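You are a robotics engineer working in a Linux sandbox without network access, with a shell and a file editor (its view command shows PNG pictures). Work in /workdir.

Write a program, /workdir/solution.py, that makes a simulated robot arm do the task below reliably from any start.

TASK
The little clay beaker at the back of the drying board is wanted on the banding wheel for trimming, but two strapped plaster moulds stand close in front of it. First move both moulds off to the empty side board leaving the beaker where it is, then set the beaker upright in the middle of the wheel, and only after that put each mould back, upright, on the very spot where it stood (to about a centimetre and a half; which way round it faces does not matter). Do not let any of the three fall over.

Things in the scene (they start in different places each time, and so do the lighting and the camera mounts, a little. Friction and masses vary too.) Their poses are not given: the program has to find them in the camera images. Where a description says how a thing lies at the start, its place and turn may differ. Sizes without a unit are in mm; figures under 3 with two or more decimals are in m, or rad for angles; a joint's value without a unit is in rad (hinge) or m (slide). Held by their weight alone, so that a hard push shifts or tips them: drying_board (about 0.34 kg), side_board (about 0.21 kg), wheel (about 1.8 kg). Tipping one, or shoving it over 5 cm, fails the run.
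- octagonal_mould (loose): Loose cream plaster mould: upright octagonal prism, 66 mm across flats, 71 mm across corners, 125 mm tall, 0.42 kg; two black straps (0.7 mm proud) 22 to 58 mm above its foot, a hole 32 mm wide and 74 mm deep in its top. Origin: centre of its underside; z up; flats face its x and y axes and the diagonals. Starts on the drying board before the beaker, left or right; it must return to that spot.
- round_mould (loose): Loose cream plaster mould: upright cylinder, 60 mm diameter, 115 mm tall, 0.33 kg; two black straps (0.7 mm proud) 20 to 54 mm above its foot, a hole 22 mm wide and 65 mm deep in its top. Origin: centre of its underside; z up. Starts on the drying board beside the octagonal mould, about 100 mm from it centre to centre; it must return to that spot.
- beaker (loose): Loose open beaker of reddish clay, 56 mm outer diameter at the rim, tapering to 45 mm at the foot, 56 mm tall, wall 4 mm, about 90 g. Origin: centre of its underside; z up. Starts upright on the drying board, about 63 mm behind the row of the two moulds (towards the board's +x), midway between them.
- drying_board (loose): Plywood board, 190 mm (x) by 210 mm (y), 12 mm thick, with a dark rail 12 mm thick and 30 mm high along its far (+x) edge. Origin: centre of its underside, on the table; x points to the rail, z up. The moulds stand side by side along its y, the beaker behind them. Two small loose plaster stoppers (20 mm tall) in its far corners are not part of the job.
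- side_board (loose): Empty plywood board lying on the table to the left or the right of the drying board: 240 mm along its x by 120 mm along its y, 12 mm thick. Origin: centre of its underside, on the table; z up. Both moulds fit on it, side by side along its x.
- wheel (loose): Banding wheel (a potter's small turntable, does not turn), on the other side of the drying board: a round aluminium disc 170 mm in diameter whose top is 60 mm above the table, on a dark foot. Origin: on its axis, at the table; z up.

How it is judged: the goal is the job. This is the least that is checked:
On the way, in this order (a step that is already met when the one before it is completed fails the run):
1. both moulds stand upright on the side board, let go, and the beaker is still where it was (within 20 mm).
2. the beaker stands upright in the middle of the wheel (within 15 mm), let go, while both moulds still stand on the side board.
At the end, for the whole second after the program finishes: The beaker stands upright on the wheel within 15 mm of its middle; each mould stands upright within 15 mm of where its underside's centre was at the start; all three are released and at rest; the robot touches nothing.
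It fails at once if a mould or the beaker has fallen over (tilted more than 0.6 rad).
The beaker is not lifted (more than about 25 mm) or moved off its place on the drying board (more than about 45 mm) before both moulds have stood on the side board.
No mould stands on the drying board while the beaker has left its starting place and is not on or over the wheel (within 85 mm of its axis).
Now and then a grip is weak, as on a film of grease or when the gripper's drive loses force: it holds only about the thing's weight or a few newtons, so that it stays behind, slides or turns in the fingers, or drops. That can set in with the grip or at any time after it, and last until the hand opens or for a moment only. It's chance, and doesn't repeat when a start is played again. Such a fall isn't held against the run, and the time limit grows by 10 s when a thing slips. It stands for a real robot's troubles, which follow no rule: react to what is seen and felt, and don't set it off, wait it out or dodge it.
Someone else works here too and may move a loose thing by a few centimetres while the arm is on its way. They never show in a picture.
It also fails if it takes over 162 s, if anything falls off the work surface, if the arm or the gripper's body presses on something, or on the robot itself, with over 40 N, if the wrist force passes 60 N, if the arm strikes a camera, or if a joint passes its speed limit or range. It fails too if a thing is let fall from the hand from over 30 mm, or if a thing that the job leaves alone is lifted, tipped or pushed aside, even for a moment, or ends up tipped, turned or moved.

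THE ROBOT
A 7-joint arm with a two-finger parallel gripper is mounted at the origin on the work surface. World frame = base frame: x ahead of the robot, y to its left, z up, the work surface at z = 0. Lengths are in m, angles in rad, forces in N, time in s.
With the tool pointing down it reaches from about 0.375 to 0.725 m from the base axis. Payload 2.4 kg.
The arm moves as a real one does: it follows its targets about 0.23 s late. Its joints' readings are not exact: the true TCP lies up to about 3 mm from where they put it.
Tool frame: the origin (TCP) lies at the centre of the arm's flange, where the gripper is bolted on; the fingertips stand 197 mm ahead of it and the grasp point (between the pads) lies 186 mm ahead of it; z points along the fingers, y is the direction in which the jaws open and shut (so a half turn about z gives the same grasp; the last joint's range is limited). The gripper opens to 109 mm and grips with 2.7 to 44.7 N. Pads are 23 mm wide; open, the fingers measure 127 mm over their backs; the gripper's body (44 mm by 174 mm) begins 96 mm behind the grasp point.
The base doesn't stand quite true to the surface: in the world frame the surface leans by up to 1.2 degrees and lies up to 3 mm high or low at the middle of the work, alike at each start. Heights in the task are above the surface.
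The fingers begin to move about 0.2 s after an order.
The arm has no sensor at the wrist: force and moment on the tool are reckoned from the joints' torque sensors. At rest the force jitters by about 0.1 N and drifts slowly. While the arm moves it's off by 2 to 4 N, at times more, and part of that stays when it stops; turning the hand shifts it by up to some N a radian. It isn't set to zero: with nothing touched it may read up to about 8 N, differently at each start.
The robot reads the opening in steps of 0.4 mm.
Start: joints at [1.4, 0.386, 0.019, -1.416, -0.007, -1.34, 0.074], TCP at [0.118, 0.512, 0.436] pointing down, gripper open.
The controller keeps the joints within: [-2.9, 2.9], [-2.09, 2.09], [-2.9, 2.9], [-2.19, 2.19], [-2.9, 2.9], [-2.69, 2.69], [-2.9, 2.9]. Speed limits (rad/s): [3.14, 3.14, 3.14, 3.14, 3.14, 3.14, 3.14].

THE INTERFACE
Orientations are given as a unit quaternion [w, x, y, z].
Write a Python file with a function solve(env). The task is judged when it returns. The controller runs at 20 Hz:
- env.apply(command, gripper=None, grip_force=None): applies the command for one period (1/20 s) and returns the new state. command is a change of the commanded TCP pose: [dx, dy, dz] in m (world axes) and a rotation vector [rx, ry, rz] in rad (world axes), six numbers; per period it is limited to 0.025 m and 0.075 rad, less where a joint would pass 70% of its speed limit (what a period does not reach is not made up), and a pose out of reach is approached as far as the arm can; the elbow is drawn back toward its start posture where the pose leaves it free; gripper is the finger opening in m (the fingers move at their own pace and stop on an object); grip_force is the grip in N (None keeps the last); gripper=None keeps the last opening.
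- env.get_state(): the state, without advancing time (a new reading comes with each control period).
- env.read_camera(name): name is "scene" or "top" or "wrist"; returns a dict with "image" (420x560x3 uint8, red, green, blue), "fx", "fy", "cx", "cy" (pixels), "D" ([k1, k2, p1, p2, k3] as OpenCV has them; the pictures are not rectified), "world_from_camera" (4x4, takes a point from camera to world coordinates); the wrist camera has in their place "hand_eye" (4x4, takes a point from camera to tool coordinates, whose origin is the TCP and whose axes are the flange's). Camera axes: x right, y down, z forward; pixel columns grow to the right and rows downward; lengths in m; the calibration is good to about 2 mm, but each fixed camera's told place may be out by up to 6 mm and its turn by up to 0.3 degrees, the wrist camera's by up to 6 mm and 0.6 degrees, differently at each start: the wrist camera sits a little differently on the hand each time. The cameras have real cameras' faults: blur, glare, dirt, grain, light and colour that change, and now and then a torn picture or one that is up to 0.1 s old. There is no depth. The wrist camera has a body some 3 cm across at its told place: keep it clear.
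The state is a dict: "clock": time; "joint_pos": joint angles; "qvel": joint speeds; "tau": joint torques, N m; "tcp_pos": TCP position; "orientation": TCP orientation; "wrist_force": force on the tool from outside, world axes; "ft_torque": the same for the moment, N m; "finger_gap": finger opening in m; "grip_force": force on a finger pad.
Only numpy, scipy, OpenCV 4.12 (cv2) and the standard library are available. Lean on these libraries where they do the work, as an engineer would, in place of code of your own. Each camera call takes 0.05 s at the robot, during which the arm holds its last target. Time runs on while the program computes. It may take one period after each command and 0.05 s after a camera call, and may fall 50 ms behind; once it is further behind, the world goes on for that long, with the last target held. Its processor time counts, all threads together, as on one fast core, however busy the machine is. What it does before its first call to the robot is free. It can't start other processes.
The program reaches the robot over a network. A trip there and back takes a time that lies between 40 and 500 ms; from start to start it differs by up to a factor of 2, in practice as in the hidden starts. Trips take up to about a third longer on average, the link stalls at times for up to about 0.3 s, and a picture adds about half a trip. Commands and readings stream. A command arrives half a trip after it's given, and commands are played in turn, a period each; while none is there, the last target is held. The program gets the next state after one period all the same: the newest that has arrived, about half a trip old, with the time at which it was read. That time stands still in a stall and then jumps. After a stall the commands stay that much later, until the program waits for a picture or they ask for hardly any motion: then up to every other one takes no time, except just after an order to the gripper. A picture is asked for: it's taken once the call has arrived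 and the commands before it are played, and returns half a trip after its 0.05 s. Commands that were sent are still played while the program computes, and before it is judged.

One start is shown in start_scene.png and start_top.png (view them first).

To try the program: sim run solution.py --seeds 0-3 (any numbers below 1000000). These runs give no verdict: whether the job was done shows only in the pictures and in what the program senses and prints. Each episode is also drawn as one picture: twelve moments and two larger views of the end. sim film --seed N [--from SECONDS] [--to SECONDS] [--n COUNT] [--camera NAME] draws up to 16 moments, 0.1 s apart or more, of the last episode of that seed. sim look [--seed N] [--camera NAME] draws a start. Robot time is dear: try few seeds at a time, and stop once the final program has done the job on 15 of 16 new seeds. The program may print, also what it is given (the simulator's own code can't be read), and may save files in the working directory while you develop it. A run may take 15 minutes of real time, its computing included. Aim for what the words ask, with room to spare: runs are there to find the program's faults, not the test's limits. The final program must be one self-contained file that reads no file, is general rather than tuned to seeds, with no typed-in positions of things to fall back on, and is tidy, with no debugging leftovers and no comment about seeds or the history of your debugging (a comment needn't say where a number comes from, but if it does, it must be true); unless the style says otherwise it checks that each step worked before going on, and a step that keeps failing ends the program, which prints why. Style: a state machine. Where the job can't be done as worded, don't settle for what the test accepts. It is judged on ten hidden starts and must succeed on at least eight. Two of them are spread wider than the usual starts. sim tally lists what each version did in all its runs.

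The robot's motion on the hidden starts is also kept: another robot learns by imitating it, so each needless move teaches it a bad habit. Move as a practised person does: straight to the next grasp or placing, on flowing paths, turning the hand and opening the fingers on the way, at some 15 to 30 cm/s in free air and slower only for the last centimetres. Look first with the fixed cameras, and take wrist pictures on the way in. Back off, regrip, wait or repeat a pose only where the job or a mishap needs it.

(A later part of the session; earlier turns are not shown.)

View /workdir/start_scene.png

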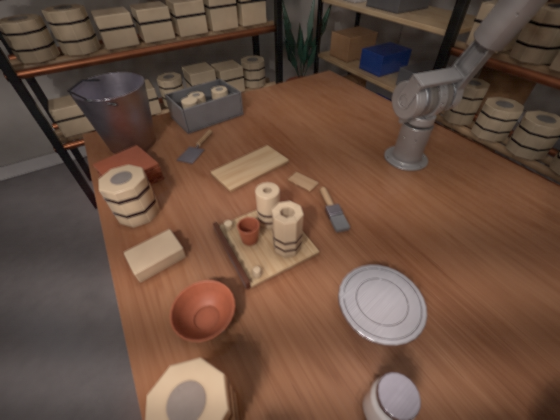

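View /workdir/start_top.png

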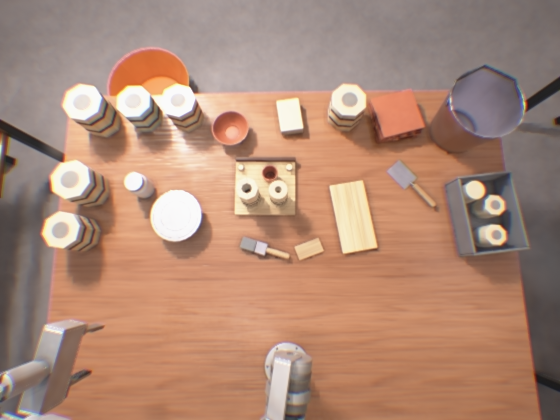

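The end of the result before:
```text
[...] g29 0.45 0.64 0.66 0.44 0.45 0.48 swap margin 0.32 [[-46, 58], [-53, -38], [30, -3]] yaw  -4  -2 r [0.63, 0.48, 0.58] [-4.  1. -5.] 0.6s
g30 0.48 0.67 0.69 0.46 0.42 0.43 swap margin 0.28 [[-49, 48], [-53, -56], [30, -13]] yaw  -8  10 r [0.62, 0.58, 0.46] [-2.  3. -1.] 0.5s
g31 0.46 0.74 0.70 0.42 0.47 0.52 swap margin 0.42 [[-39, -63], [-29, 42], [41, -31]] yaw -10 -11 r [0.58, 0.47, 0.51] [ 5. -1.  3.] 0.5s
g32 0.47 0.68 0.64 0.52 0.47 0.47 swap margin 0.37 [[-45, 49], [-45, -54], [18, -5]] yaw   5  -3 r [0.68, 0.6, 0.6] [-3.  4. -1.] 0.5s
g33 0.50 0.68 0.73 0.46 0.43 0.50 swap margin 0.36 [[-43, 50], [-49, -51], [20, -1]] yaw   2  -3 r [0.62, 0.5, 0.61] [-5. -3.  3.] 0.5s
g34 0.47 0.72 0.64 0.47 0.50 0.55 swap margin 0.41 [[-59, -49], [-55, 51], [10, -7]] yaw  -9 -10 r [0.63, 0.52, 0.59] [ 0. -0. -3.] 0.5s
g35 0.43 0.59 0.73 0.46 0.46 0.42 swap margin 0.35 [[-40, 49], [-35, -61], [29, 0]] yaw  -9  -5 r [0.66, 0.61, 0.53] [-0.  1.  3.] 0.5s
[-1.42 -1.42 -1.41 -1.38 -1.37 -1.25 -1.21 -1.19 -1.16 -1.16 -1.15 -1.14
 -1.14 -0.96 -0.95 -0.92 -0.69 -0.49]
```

```bash
cd /workdir; sim run solution.py --seeds 200-207
```

```text
seed 200: ran (42.61 s, 0.57 s of it while the program computed)
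  peaks (forces smoothed over 0.04 s; joint_speed as a share of its limit): {'wrist_N': 11.72, 'joint_speed': 0.26}
  printed:
       9.2 s  octagonal mould stands on the side board, 1.6 mm from its place
      16.8 s  round mould stands on the side board, 2.4 mm from its place
      24.2 s  beaker stands on the wheel, 1.4 mm from its place
      32.7 s  round mould stands on the drying board, 1.4 mm from its place
      40.1 s  octagonal mould stands on the drying board, 0.3 mm from its place
      40.9 s  done
seed 201: ran (43.63 s, 0.64 s of it while the program computed)
  peaks (forces smoothed over 0.04 s; joint_speed as a share of its limit): {'wrist_N': 14.19, 'joint_speed': 0.22}
  printed:
       9.3 s  round mould stands on the side board, 3.4 mm from its place
      17.6 s  octagonal mould stands on the side board, 1.2 mm from its place
      25.1 s  beaker stands on the wheel, 2.9 mm from its place
      33.5 s  octagonal mould stands on the drying board, 1.1 mm from its place
      41.1 s  round mould stands on the drying board, 1.2 mm from its place
      41.9 s  done
seed 202: ran (43.35 s, 0.57 s of it while the program computed)
  peaks (forces smoothed over 0.04 s; joint_speed as a share of its limit): {'wrist_N': 21.65, 'joint_speed': 0.26}
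  printed:
       9.6 s  octagonal mould stands on the side board, 2.8 mm from its place
      17.6 s  round mould stands on the side board, 0.8 mm from its place
      24.9 s  beaker stands on the wheel, 5.8 mm from its place
      33.1 s  round mould stands on the drying board, 2.3 mm from its place
      40.8 s  octagonal mould stands on the drying board, 1.0 mm from its place
      41.6 s  done
seed 203: ran (45.68 s, 0.67 s of it while the program computed)
  peaks (forces smoothed over 0.04 s; joint_speed as a share of its limit): {'wrist_N': 18.87, 'joint_speed': 0.34}; upsets: ['side_board was moved 23 mm at 6.9 s']
  printed:
       7.7 s  the side board is 22 mm from where it was
       9.5 s  round mould stands on the side board, 1.2 mm from its place
      18.6 s  octagonal mould stands on the side board, 1.1 mm from its place
      26.3 s  beaker stands on the wheel, 1.6 mm from its place
      35.1 s  octagonal mould stands on the drying board, 1.0 mm from its place
      43.2 s  round mould stands on the drying board, 1.7 mm from its place
      44.0 s  done
seed 204: ran (42.43 s, 0.73 s of it while the program computed)
  peaks (forces smoothed over 0.04 s; joint_speed as a share of its limit): {'wrist_N': 11.9, 'joint_speed': 0.36}
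  printed:
       9.2 s  round mould stands on the side board, 1.8 mm from its place
      17.1 s  octagonal mould stands on the side board, 1.8 mm from its place
      24.6 s  beaker stands on the wheel, 0.1 mm from its place
      32.6 s  octagonal mould stands on the drying board, 0.4 mm from its place
      39.9 s  round mould stands on the drying board, 2.1 mm from its place
      40.7 s  done
seed 205: ran (42.98 s, 0.71 s of it while the program computed)
  peaks (forces smoothed over 0.04 s; joint_speed as a share of its limit): {'wrist_N': 20.72, 'joint_speed': 0.19}; upsets: ['side_board was moved 21 mm at 6.6 s']
  printed:
       7.6 s  the side board is 24 mm from where it was
       9.5 s  round mould stands on the side board, 3.4 mm from its place
      17.4 s  octagonal mould stands on the side board, 1.7 mm from its place
      25.1 s  beaker stands on the wheel, 1.2 mm from its place
      33.0 s  octagonal mould stands on the drying board, 0.9 mm from its place
      40.5 s  round mould stands on the drying board, 2.4 mm from its place
      41.3 s  done
seed 206: ran (41.69 s, 0.94 s of it while the program computed)
  peaks (forces smoothed over 0.04 s; joint_speed as a share of its limit): {'wrist_N': 12.58, 'joint_speed': 0.44}; upsets: ['side_board was moved 22 mm at 7.0 s']
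  printed:
       7.8 s  the side board is 15 mm from where it was
       9.5 s  octagonal mould stands on the side board, 3.5 mm from its place
      17.1 s  round mould stands on the side board, 0.6 mm from its place
      24.3 s  beaker stands on the wheel, 2.3 mm from its place
      32.2 s  round mould stands on the drying board, 1.4 mm from its place
      39.3 s  octagonal mould stands on the drying board, 1.2 mm from its place
      40.1 s  done
seed 207: ran (44.92 s, 0.75 s of it while the program computed)
  peaks (forces smoothed over 0.04 s; joint_speed as a share of its limit): {'wrist_N': 21.39, 'joint_speed': 0.45}; upsets: ['side_board was moved 16 mm at 4.7 s']
  printed:
       8.1 s  the side board is 23 mm from where it was
      10.0 s  round mould stands on the side board, 1.0 mm from its place
      18.3 s  octagonal mould stands on the side board, 1.3 mm from its place
      25.9 s  beaker stands on the wheel, 2.2 mm from its place
      35.0 s  octagonal mould stands on the drying board, 2.0 mm from its place
      42.3 s  round mould stands on the drying board, 4.0 mm from its place
      43.1 s  done
seed 200 drawn, picture: /workdir/pics/film_68_200.png
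seed 201 drawn, picture: /workdir/pics/film_68_201.png
seed 202 drawn, picture: /workdir/pics/film_68_202.png
seed 203 drawn, picture: /workdir/pics/film_68_203.png
seed 204 drawn, picture: /workdir/pics/film_68_204.png
seed 205 drawn, picture: /workdir/pics/film_68_205.png
seed 206 drawn, picture: /workdir/pics/film_68_206.png
seed 207 drawn, picture: /workdir/pics/film_68_207.png
8 run
```

```bash
cd /workdir; sim run solution.py --seeds 208-215 | grep -v drawn; cat > ends.py <<'E'
import cv2,numpy as np,glob,sys
out=[]
for s in range(int(sys.argv[1]),int(sys.argv[1])+16):
    f=sorted(glob.glob('pics/film_*_%d.png'%s))[-1];m=cv2.imread(f)
    a=m[40:190,60:260];b=m[490:640,960:1160]
    t=cv2.resize(np.hstack([a,b]),None,fx=1.4,fy=1.4,interpolation=cv2.INTER_CUBIC);cv2.putText(t,str(s),(3,18),0,.6,(0,255,255),2)
    out.append(np.hstack([t,cv2.resize(m[675:,:600],(280,210))]))
cv2.imwrite('m.png',np.vstack([np.hstack(out[i:i+2]) for i in range(0,16,2)]))
E
python3 ends.py 200
```

View /workdir/m.png

```text
seed 208: ran (44.98 s, 1.01 s of it while the program computed)
  peaks (forces smoothed over 0.04 s; joint_speed as a share of its limit): {'wrist_N': 9.7, 'joint_speed': 0.34}
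  printed:
       9.4 s  octagonal mould stands on the side board, 2.2 mm from its place
      17.9 s  round mould stands on the side board, 1.3 mm from its place
      25.3 s  beaker stands on the wheel, 1.8 mm from its place
      34.4 s  round mould stands on the drying board, 2.0 mm from its place
      42.5 s  octagonal mould stands on the drying board, 0.6 mm from its place
      43.3 s  done
seed 209: ran (44.57 s, 0.72 s of it while the program computed)
  peaks (forces smoothed over 0.04 s; joint_speed as a share of its limit): {'wrist_N': 13.81, 'joint_speed': 0.48}
  printed:
       9.7 s  round mould stands on the side board, 3.3 mm from its place
      18.2 s  octagonal mould stands on the side board, 0.7 mm from its place
      25.6 s  beaker stands on the wheel, 2.6 mm from its place
      34.3 s  octagonal mould stands on the drying board, 1.9 mm from its place
      42.1 s  round mould stands on the drying board, 1.6 mm from its place
      42.9 s  done
seed 210: ran (43.31 s, 0.92 s of it while the program computed)
  peaks (forces smoothed over 0.04 s; joint_speed as a share of its limit): {'wrist_N': 11.71, 'joint_speed': 0.32}; upsets: ['side_board was moved 23 mm at 6.6 s']
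  printed:
       7.5 s  the side board is 22 mm from where it was
       9.2 s  octagonal mould stands on the side board, 0.4 mm from its place
      17.1 s  round mould stands on the side board, 1.2 mm from its place
      24.8 s  beaker stands on the wheel, 1.3 mm from its place
      33.4 s  round mould stands on the drying board, 1.6 mm from its place
      40.9 s  octagonal mould stands on the drying board, 1.1 mm from its place
      41.7 s  done
seed 211: ran (46.58 s, 0.84 s of it while the program computed)
  peaks (forces smoothed over 0.04 s; joint_speed as a share of its limit): {'wrist_N': 12.66, 'joint_speed': 0.27}; upsets: ['side_board was moved 22 mm at 7.1 s']
  printed:
       8.1 s  the side board is 30 mm from where it was
      10.2 s  octagonal mould stands on the side board, 1.8 mm from its place
      18.8 s  round mould stands on the side board, 1.1 mm from its place
      26.4 s  beaker stands on the wheel, 0.9 mm from its place
      35.6 s  round mould stands on the drying board, 2.1 mm from its place
      44.0 s  octagonal mould stands on the drying board, 1.7 mm from its place
      44.8 s  done
seed 212: ran (43.1 s, 0.4 s of it while the program computed)
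  peaks (forces smoothed over 0.04 s; joint_speed as a share of its limit): {'wrist_N': 13.95, 'joint_speed': 0.26}
  printed:
       9.4 s  octagonal mould stands on the side board, 1.7 mm from its place
      17.3 s  round mould stands on the side board, 0.4 mm from its place
      24.8 s  beaker stands on the wheel, 2.5 mm from its place
      33.1 s  round mould stands on the drying board, 1.2 mm from its place
      40.6 s  octagonal mould stands on the drying board, 2.2 mm from its place
      41.4 s  done
seed 213: ran (41.3 s, 0.53 s of it while the program computed)
  peaks (forces smoothed over 0.04 s; joint_speed as a share of its limit): {'wrist_N': 13.95, 'joint_speed': 0.25}
  printed:
       8.6 s  round mould stands on the side board, 2.4 mm from its place
      16.2 s  octagonal mould stands on the side board, 1.3 mm from its place
      23.4 s  beaker stands on the wheel, 1.9 mm from its place
      31.6 s  octagonal mould stands on the drying board, 1.1 mm from its place
      38.9 s  round mould stands on the drying board, 1.7 mm from its place
      39.7 s  done
seed 214: ran (43.93 s, 0.47 s of it while the program computed)
  peaks (forces smoothed over 0.04 s; joint_speed as a share of its limit): {'wrist_N': 14.35, 'joint_speed': 0.3}; upsets: ['side_board was moved 24 mm at 6.6 s']
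  printed:
       7.7 s  the side board is 28 mm from where it was
       9.7 s  round mould stands on the side board, 1.7 mm from its place
      17.7 s  octagonal mould stands on the side board, 0.9 mm from its place
      25.6 s  beaker stands on the wheel, 4.3 mm from its place
      34.3 s  octagonal mould stands on the drying board, 1.1 mm from its place
      41.4 s  round mould stands on the drying board, 2.8 mm from its place
      42.2 s  done
seed 215: ran (45.61 s, 0.63 s of it while the program computed)
  peaks (forces smoothed over 0.04 s; joint_speed as a share of its limit): {'wrist_N': 14.07, 'joint_speed': 0.21}; upsets: ['side_board was moved 25 mm at 2.4 s']
  printed:
       7.6 s  the side board is 22 mm from where it was
       9.5 s  octagonal mould stands on the side board, 2.5 mm from its place
      18.4 s  round mould stands on the side board, 2.3 mm from its place
      25.9 s  beaker stands on the wheel, 0.6 mm from its place
      34.9 s  round mould stands on the drying board, 1.7 mm from its place
      43.0 s  octagonal mould stands on the drying board, 0.5 mm from its place
      43.8 s  done
8 run
```

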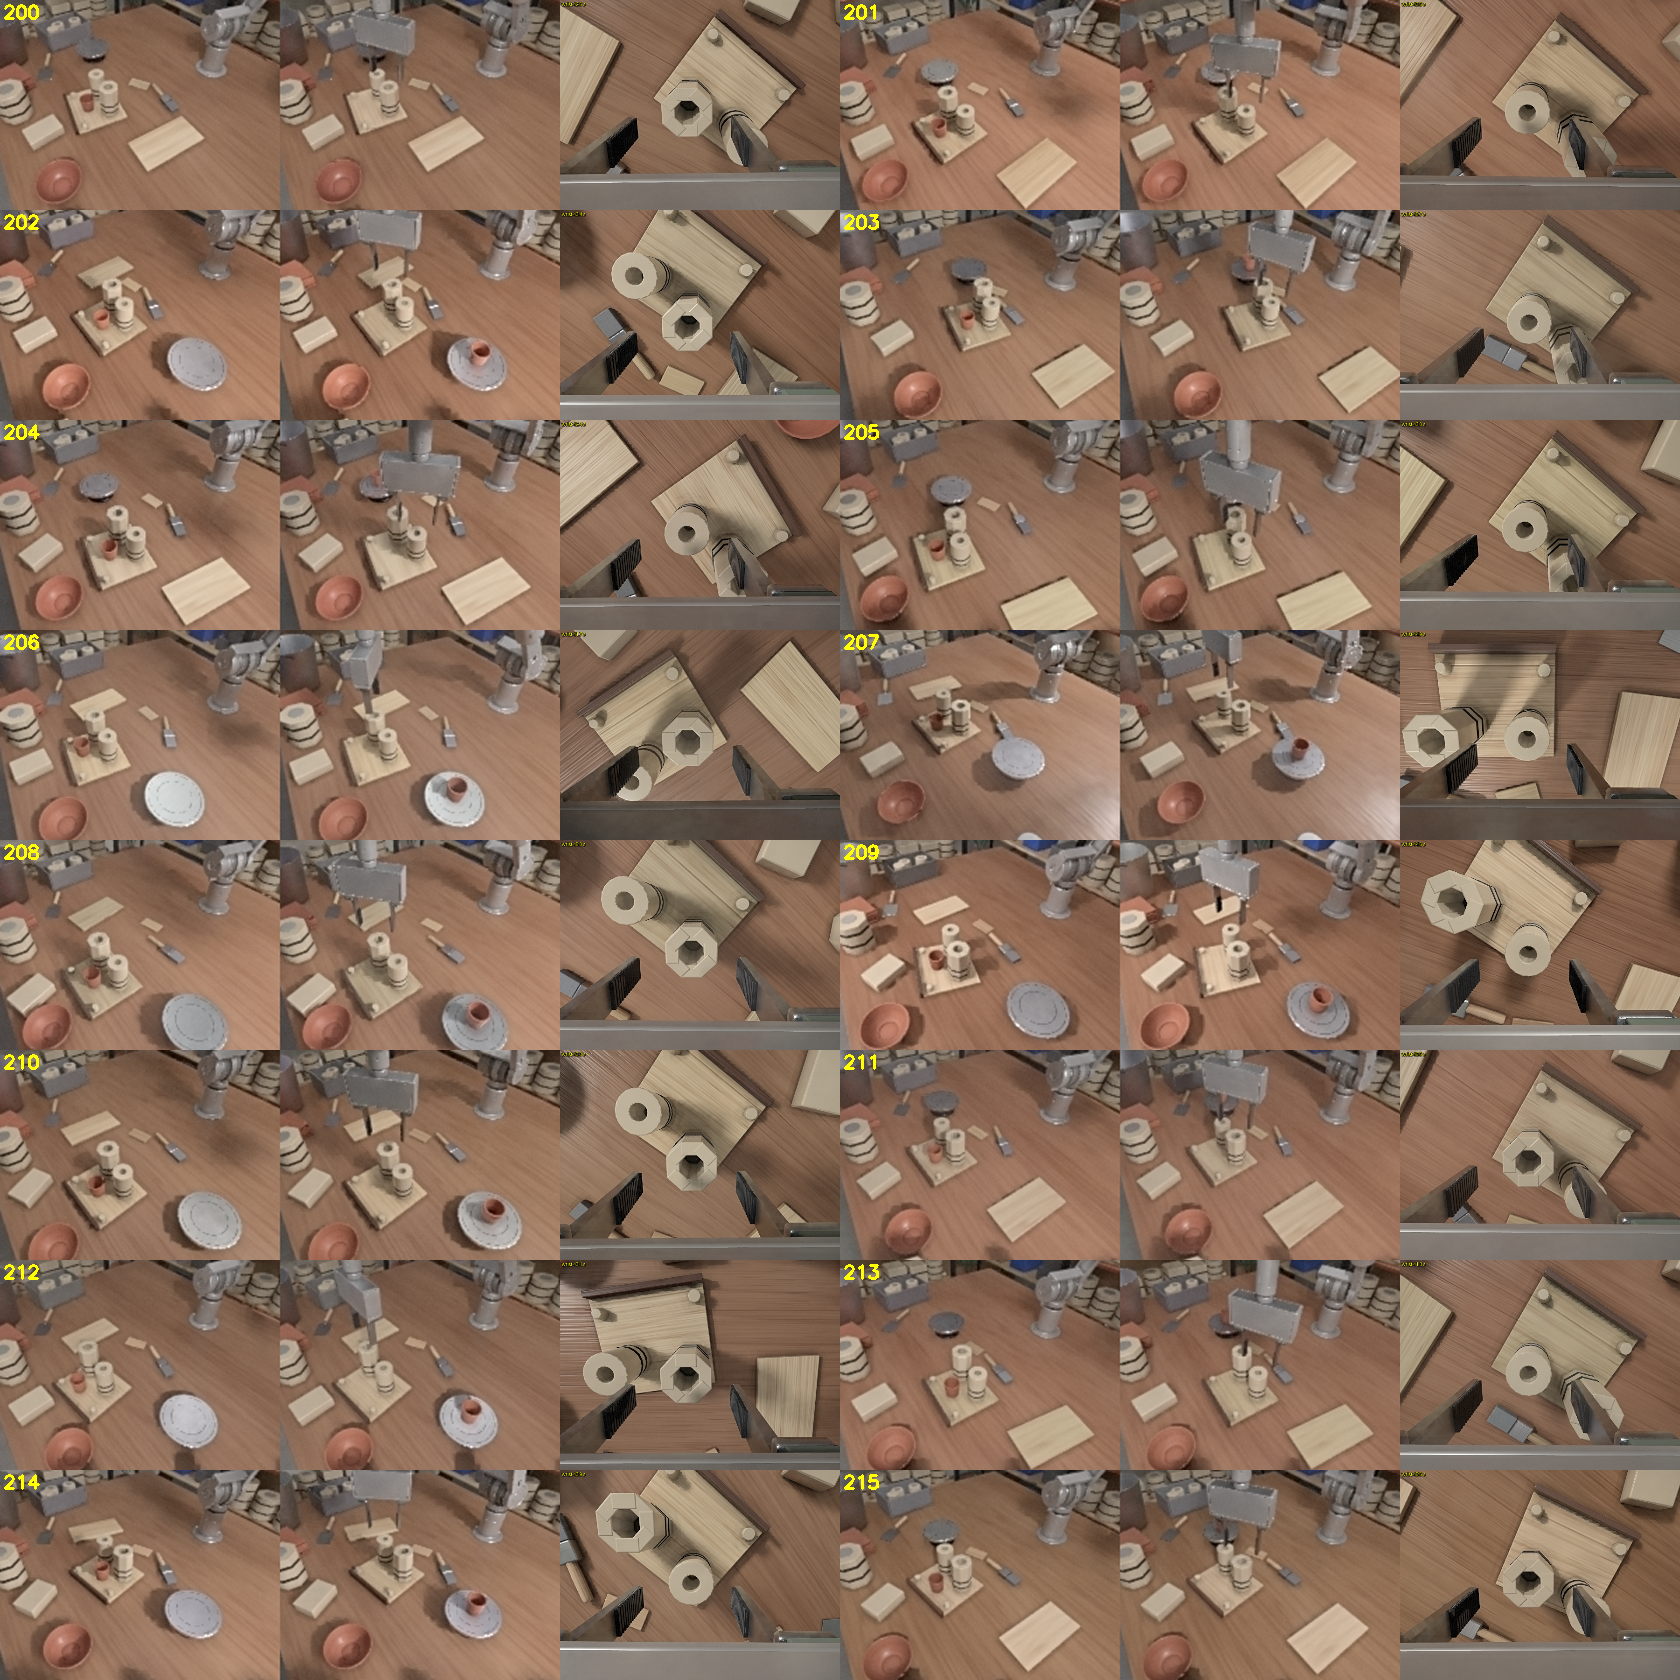

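```bash
cd /workdir; sim tally; python3 - <<'E'
import re,ast
s=open('solution.py').read();t=ast.parse(s)
names=[n.name for n in ast.walk(t) if isinstance(n,(ast.FunctionDef,ast.ClassDef))]+re.findall(r'^([A-Z_]+)\b',s,re.M)
print('unused:',[n for n in set(names) if len(re.findall(r'\b%s\b'%n,s))<2], 'lines',s.count('\n'))
print(re.findall(r'.*(?:seed|open\(|debug).*',s))
E
sed -n 1,42p solution.py; mkdir -p dev && mv data logs *.png.bak dev 2>/dev/null; mv t[0-9].py ed*.py mont*.py z.py vis.py probe.p* grab.py dev.py inj*.py show.py tr.py pl.py ends.py m.png m1.png m2.png m_*.png dev/; rm -rf __pycache__; ls
```

```text
version 1, grab.py: 2 runs, on seeds 0-1; peak wrist force 0 N, highest fall 0 mm, largest shift of a thing to be left alone 0 mm
version 2, grab.py: 34 runs, on seeds 2-11,100-123; peak wrist force 0 N, highest fall 0 mm, largest shift of a thing to be left alone 0 mm
version 3, probe.py: 1 runs, on seeds 2; peak wrist force 49 N, highest fall 0 mm, largest shift of a thing to be left alone 0 mm
version 4, dev.py: 1 runs, on seeds 2; peak wrist force 15 N, highest fall 0 mm, largest shift of a thing to be left alone 8 mm
version 5, dev.py: 4 runs, on seeds 0,6,9,11; peak wrist force 21 N, highest fall 15 mm, largest shift of a thing to be left alone 8 mm
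version 6, dev.py: 12 runs, on seeds 0,6,12-13,20-27; peak wrist force 25 N, highest fall 0 mm, largest shift of a thing to be left alone 4 mm
version 7, inj.py: 2 runs, on seeds 14-15; peak wrist force 61 N, highest fall 38 mm, largest shift of a thing to be left alone 385 mm
version 8, inj2.py: 2 runs, on seeds 14-15; peak wrist force 12 N, highest fall 4 mm, largest shift of a thing to be left alone 248 mm
version 9, inj2.py: 2 runs, on seeds 15-16; peak wrist force 31 N, highest fall 0 mm, largest shift of a thing to be left alone 5 mm
version 10, solution.py as it stands: 16 runs, on seeds 200-215; peak wrist force 22 N, highest fall 0 mm, largest shift of a thing to be left alone 4 mm
unused: [] lines 1126
[]
"""Clear two plaster moulds to the side board, put the beaker on the wheel, put the moulds back.

The fixed cameras find everything once; the wrist camera corrects each grasp and each placing on
the way in. Things are found by fitting their known edges to the pictures. `Job` is the state
machine that runs the five transfers.
"""
import copy
from collections import deque
from dataclasses import dataclass

import cv2
import numpy as np
from scipy.interpolate import CubicSpline
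from scipy.spatial.transform import Rotation

cv2.setNumThreads(1)

# ------------------------------------------------------------------ the cell
PERIOD = 0.05
START_TCP = np.array([0.118, 0.512, 0.436])     # the controller's target at the start
SURFACE = np.array([0.0057, -0.0099, -0.0013])  # z = a + b x + c y, measured by touch
WORK_CENTRE, WORK_HALF = (0.52, 0.0), (0.27, 0.58)  # the arm's reach, searched at the start
BOARD_TOP, WHEEL_TOP, RAIL_TOP = 0.012, 0.060, 0.042
WHEEL_RADIUS = 0.085
BEVEL = 0.0004      # edges are rounded, so they show this far inside the nominal outline
STRAP = 0.009       # width of a mould's strap
PICTURE_AGE = 0.1   # how much older a wrist picture usually is than the state that comes with it
PICTURE_AGES = np.arange(0.03, 0.24, 0.01)

TIP = 0.197         # fingertips ahead of the TCP
GRASP = 0.186       # middle of the pads ahead of the TCP
PAD_HALF = 0.0115
FINGER = 0.009      # thickness of a finger
JAW_ROOM = 0.030    # how much wider than a thing the jaws open
MAX_TWIST = 2.5     # hand's yaw against the arm's heading, within the last joint's range

SPEED, LIFT_SPEED, ACCEL = 0.28, 0.22, 0.7
TURN_SPEED, TURN_ACCEL = 1.1, 3.0
REACH = (0.375, 0.725)
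# Pairs of places along the side board, the roomiest first.
SLOTS = ((-0.062, 0.062), (-0.072, 0.038), (-0.038, 0.072))
TOLERANCE = 0.009   # a placing farther off than this is done again
dev
pics
solution.py
start_scene.png
start_top.png
```

```bash
cd /workdir/dev; cat > t9.py <<'E'
import sys,glob,pickle; sys.path.insert(0,'..'); sys.dont_write_bytecode=True
from solution import *
ims=[]
for f in sorted(glob.glob('logs/*.pkl')):
    L=pickle.load(open(f,'rb'));C={n:[e[2] for e in L if e[0]=='c' and e[1]==n] for n in('top','scene')}
    if len(C['scene'])<2: continue
    F={e[2]:e[3] for e in L[:14] if e[0]=='f'};o=f
    for sh in (DRYING_BOARD,WHEEL):
        r=[refine(View(c,c['world_from_camera']),sh,F[sh.name],(3,2,1.5,1.5)) for c in (C['scene'][0],C['scene'][-1])]
        o+='  %s %s %.1fdeg'%(sh.name,np.round((r[1].pose-r[0].pose)[:2,3]*1000,1),np.degrees(yaw_of(r[1].pose)-yaw_of(r[0].pose)))
    print(o)
    g=[cv2.GaussianBlur(c['image'][:,:,1].astype(np.float32),(0,0),.8) for c in (C['scene'][0],C['scene'][-1])]
    g=[np.clip(x/x.mean()*110,0,255).astype(np.uint8)[110:330,130:410] for x in g]
    ims.append(cv2.resize(cv2.merge([g[1],g[1],g[0]]),None,fx=1.5,fy=1.5,interpolation=cv2.INTER_CUBIC))
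ims=ims[:16]
while len(ims)%4: ims.append(ims[0]*0)
cv2.imwrite('m.png',np.vstack([np.hstack(ims[i:i+4]) for i in range(0,len(ims),4)]))
E
python3 t9.py
```

View /workdir/dev/m.png

```text
logs/31374581.pkl  drying board [0.  0.2] -0.1deg  wheel [0.8 5.2] 0.0deg
logs/31660899.pkl  drying board [-0.  0.] 0.0deg  wheel [-0.1  1.5] 0.0deg
logs/31700199.pkl  drying board [ 1.7 -0.8] -1.6deg  wheel [-2.3 -0.6] 0.0deg
logs/31716546.pkl  drying board [-0.5  0.1] -0.3deg  wheel [-0.1 -0.1] 0.0deg
logs/31994179.pkl  drying board [-0.1  0. ] -0.0deg  wheel [0.9 7.6] 0.0deg
logs/32045514.pkl  drying board [0.1 0.3] 0.1deg  wheel [-0.  -0.2] 0.0deg
logs/32053518.pkl  drying board [-0.   0.1] 0.1deg  wheel [-0.1  0.1] 0.0deg
logs/32676880.pkl  drying board [0.  0.6] 0.1deg  wheel [-0.2 -0.2] 0.0deg
logs/32902330.pkl  drying board [-1.6  0. ] -0.7deg  wheel [-0.  -0.2] 0.0deg
logs/33144604.pkl  drying board [-0.   0.4] -0.1deg  wheel [ 0.2 -0.5] 0.0deg
logs/33242163.pkl  drying board [-0.1  0.1] -0.0deg  wheel [ 0. -0.] 0.0deg
logs/34064154.pkl  drying board [-0.3  0.1] -0.2deg  wheel [-0.  1.] 0.0deg
logs/34123366.pkl  drying board [-0. -0.] 0.0deg  wheel [1.3 2.5] 0.0deg
logs/34196644.pkl  drying board [-0.1 -0. ] -0.0deg  wheel [0.6 0.7] 0.0deg
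logs/34388509.pkl  drying board [-0.  0.] 0.0deg  wheel [-0.2 -0. ] 0.0deg
logs/34615589.pkl  drying board [0.  0.3] -0.1deg  wheel [ 0.4 -0.6] 0.0deg
logs/34655770.pkl  drying board [-0.3 -0.1] -0.0deg  wheel [0.4 1.1] 0.0deg
```

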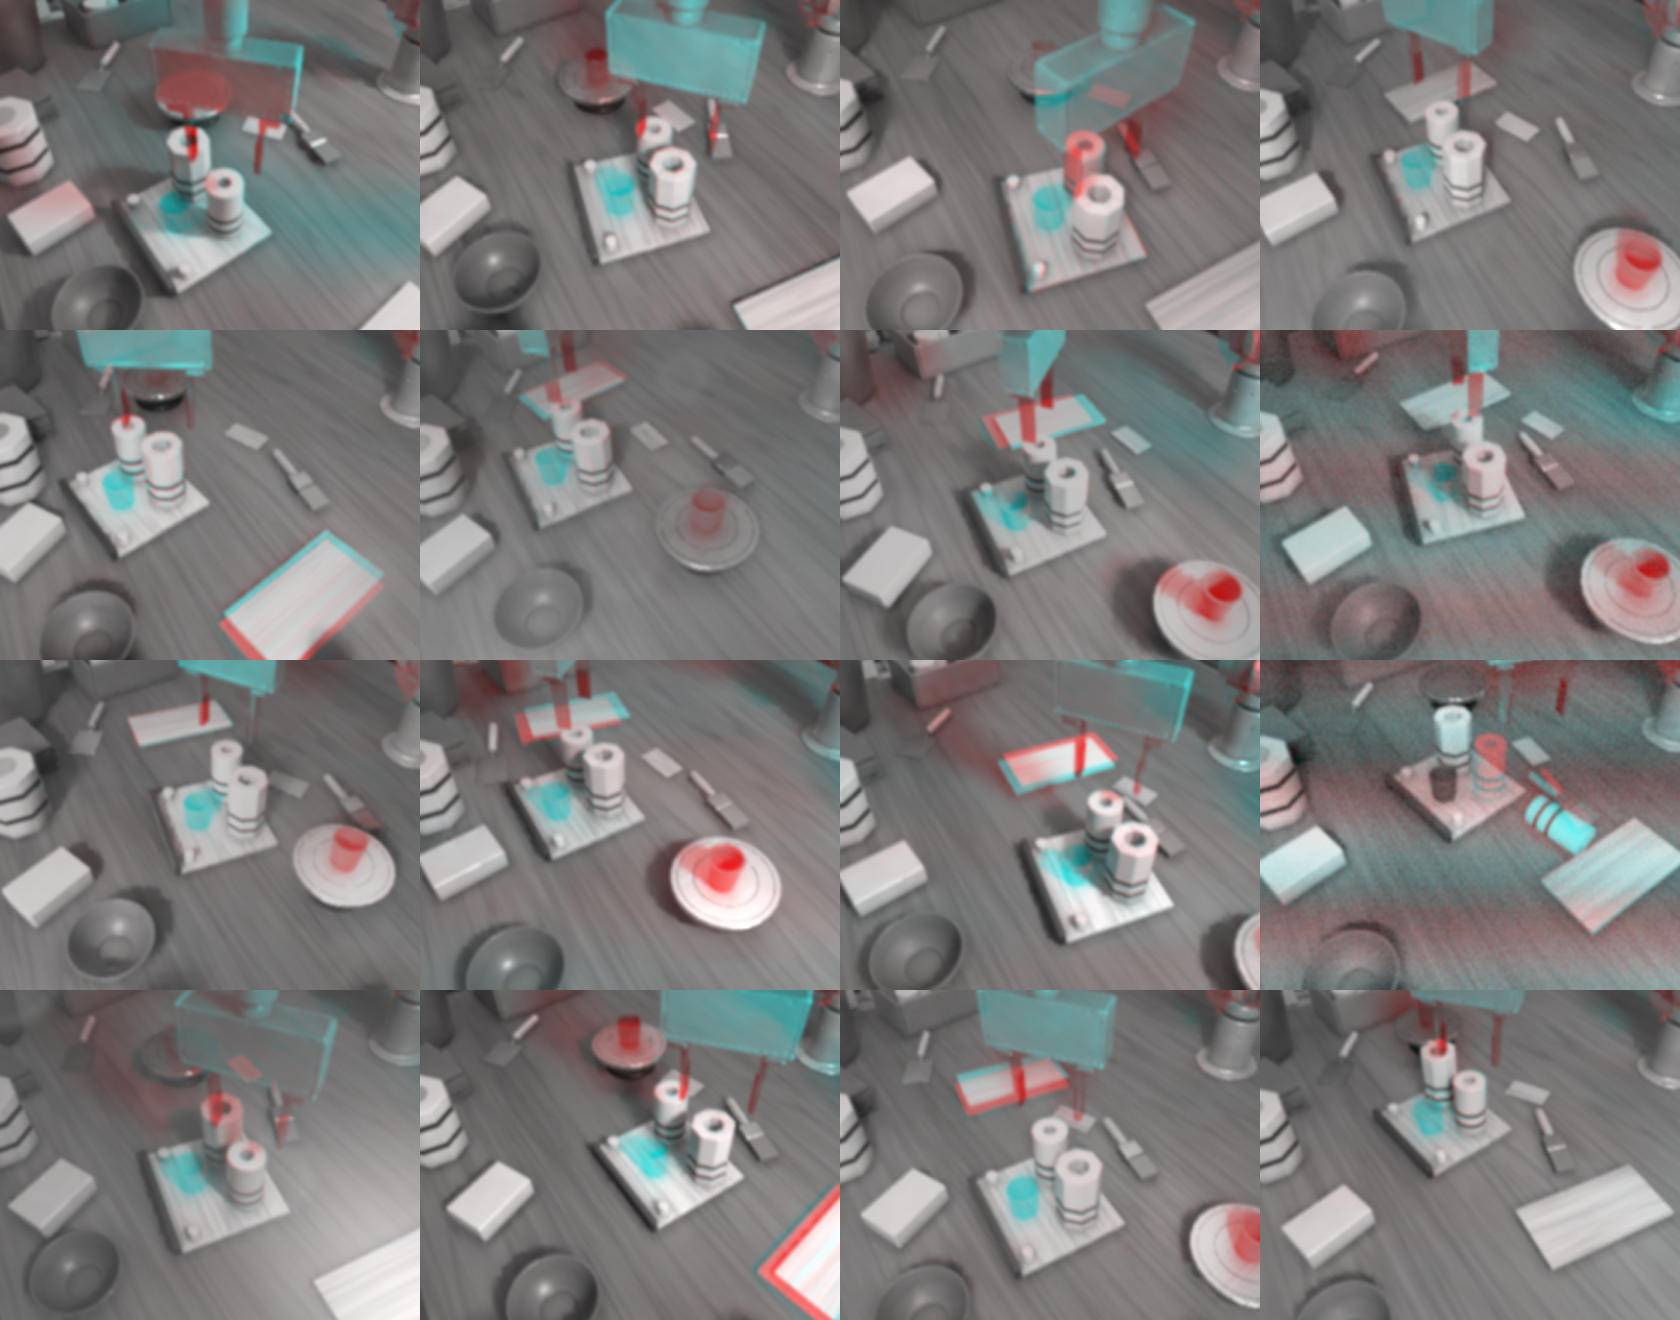

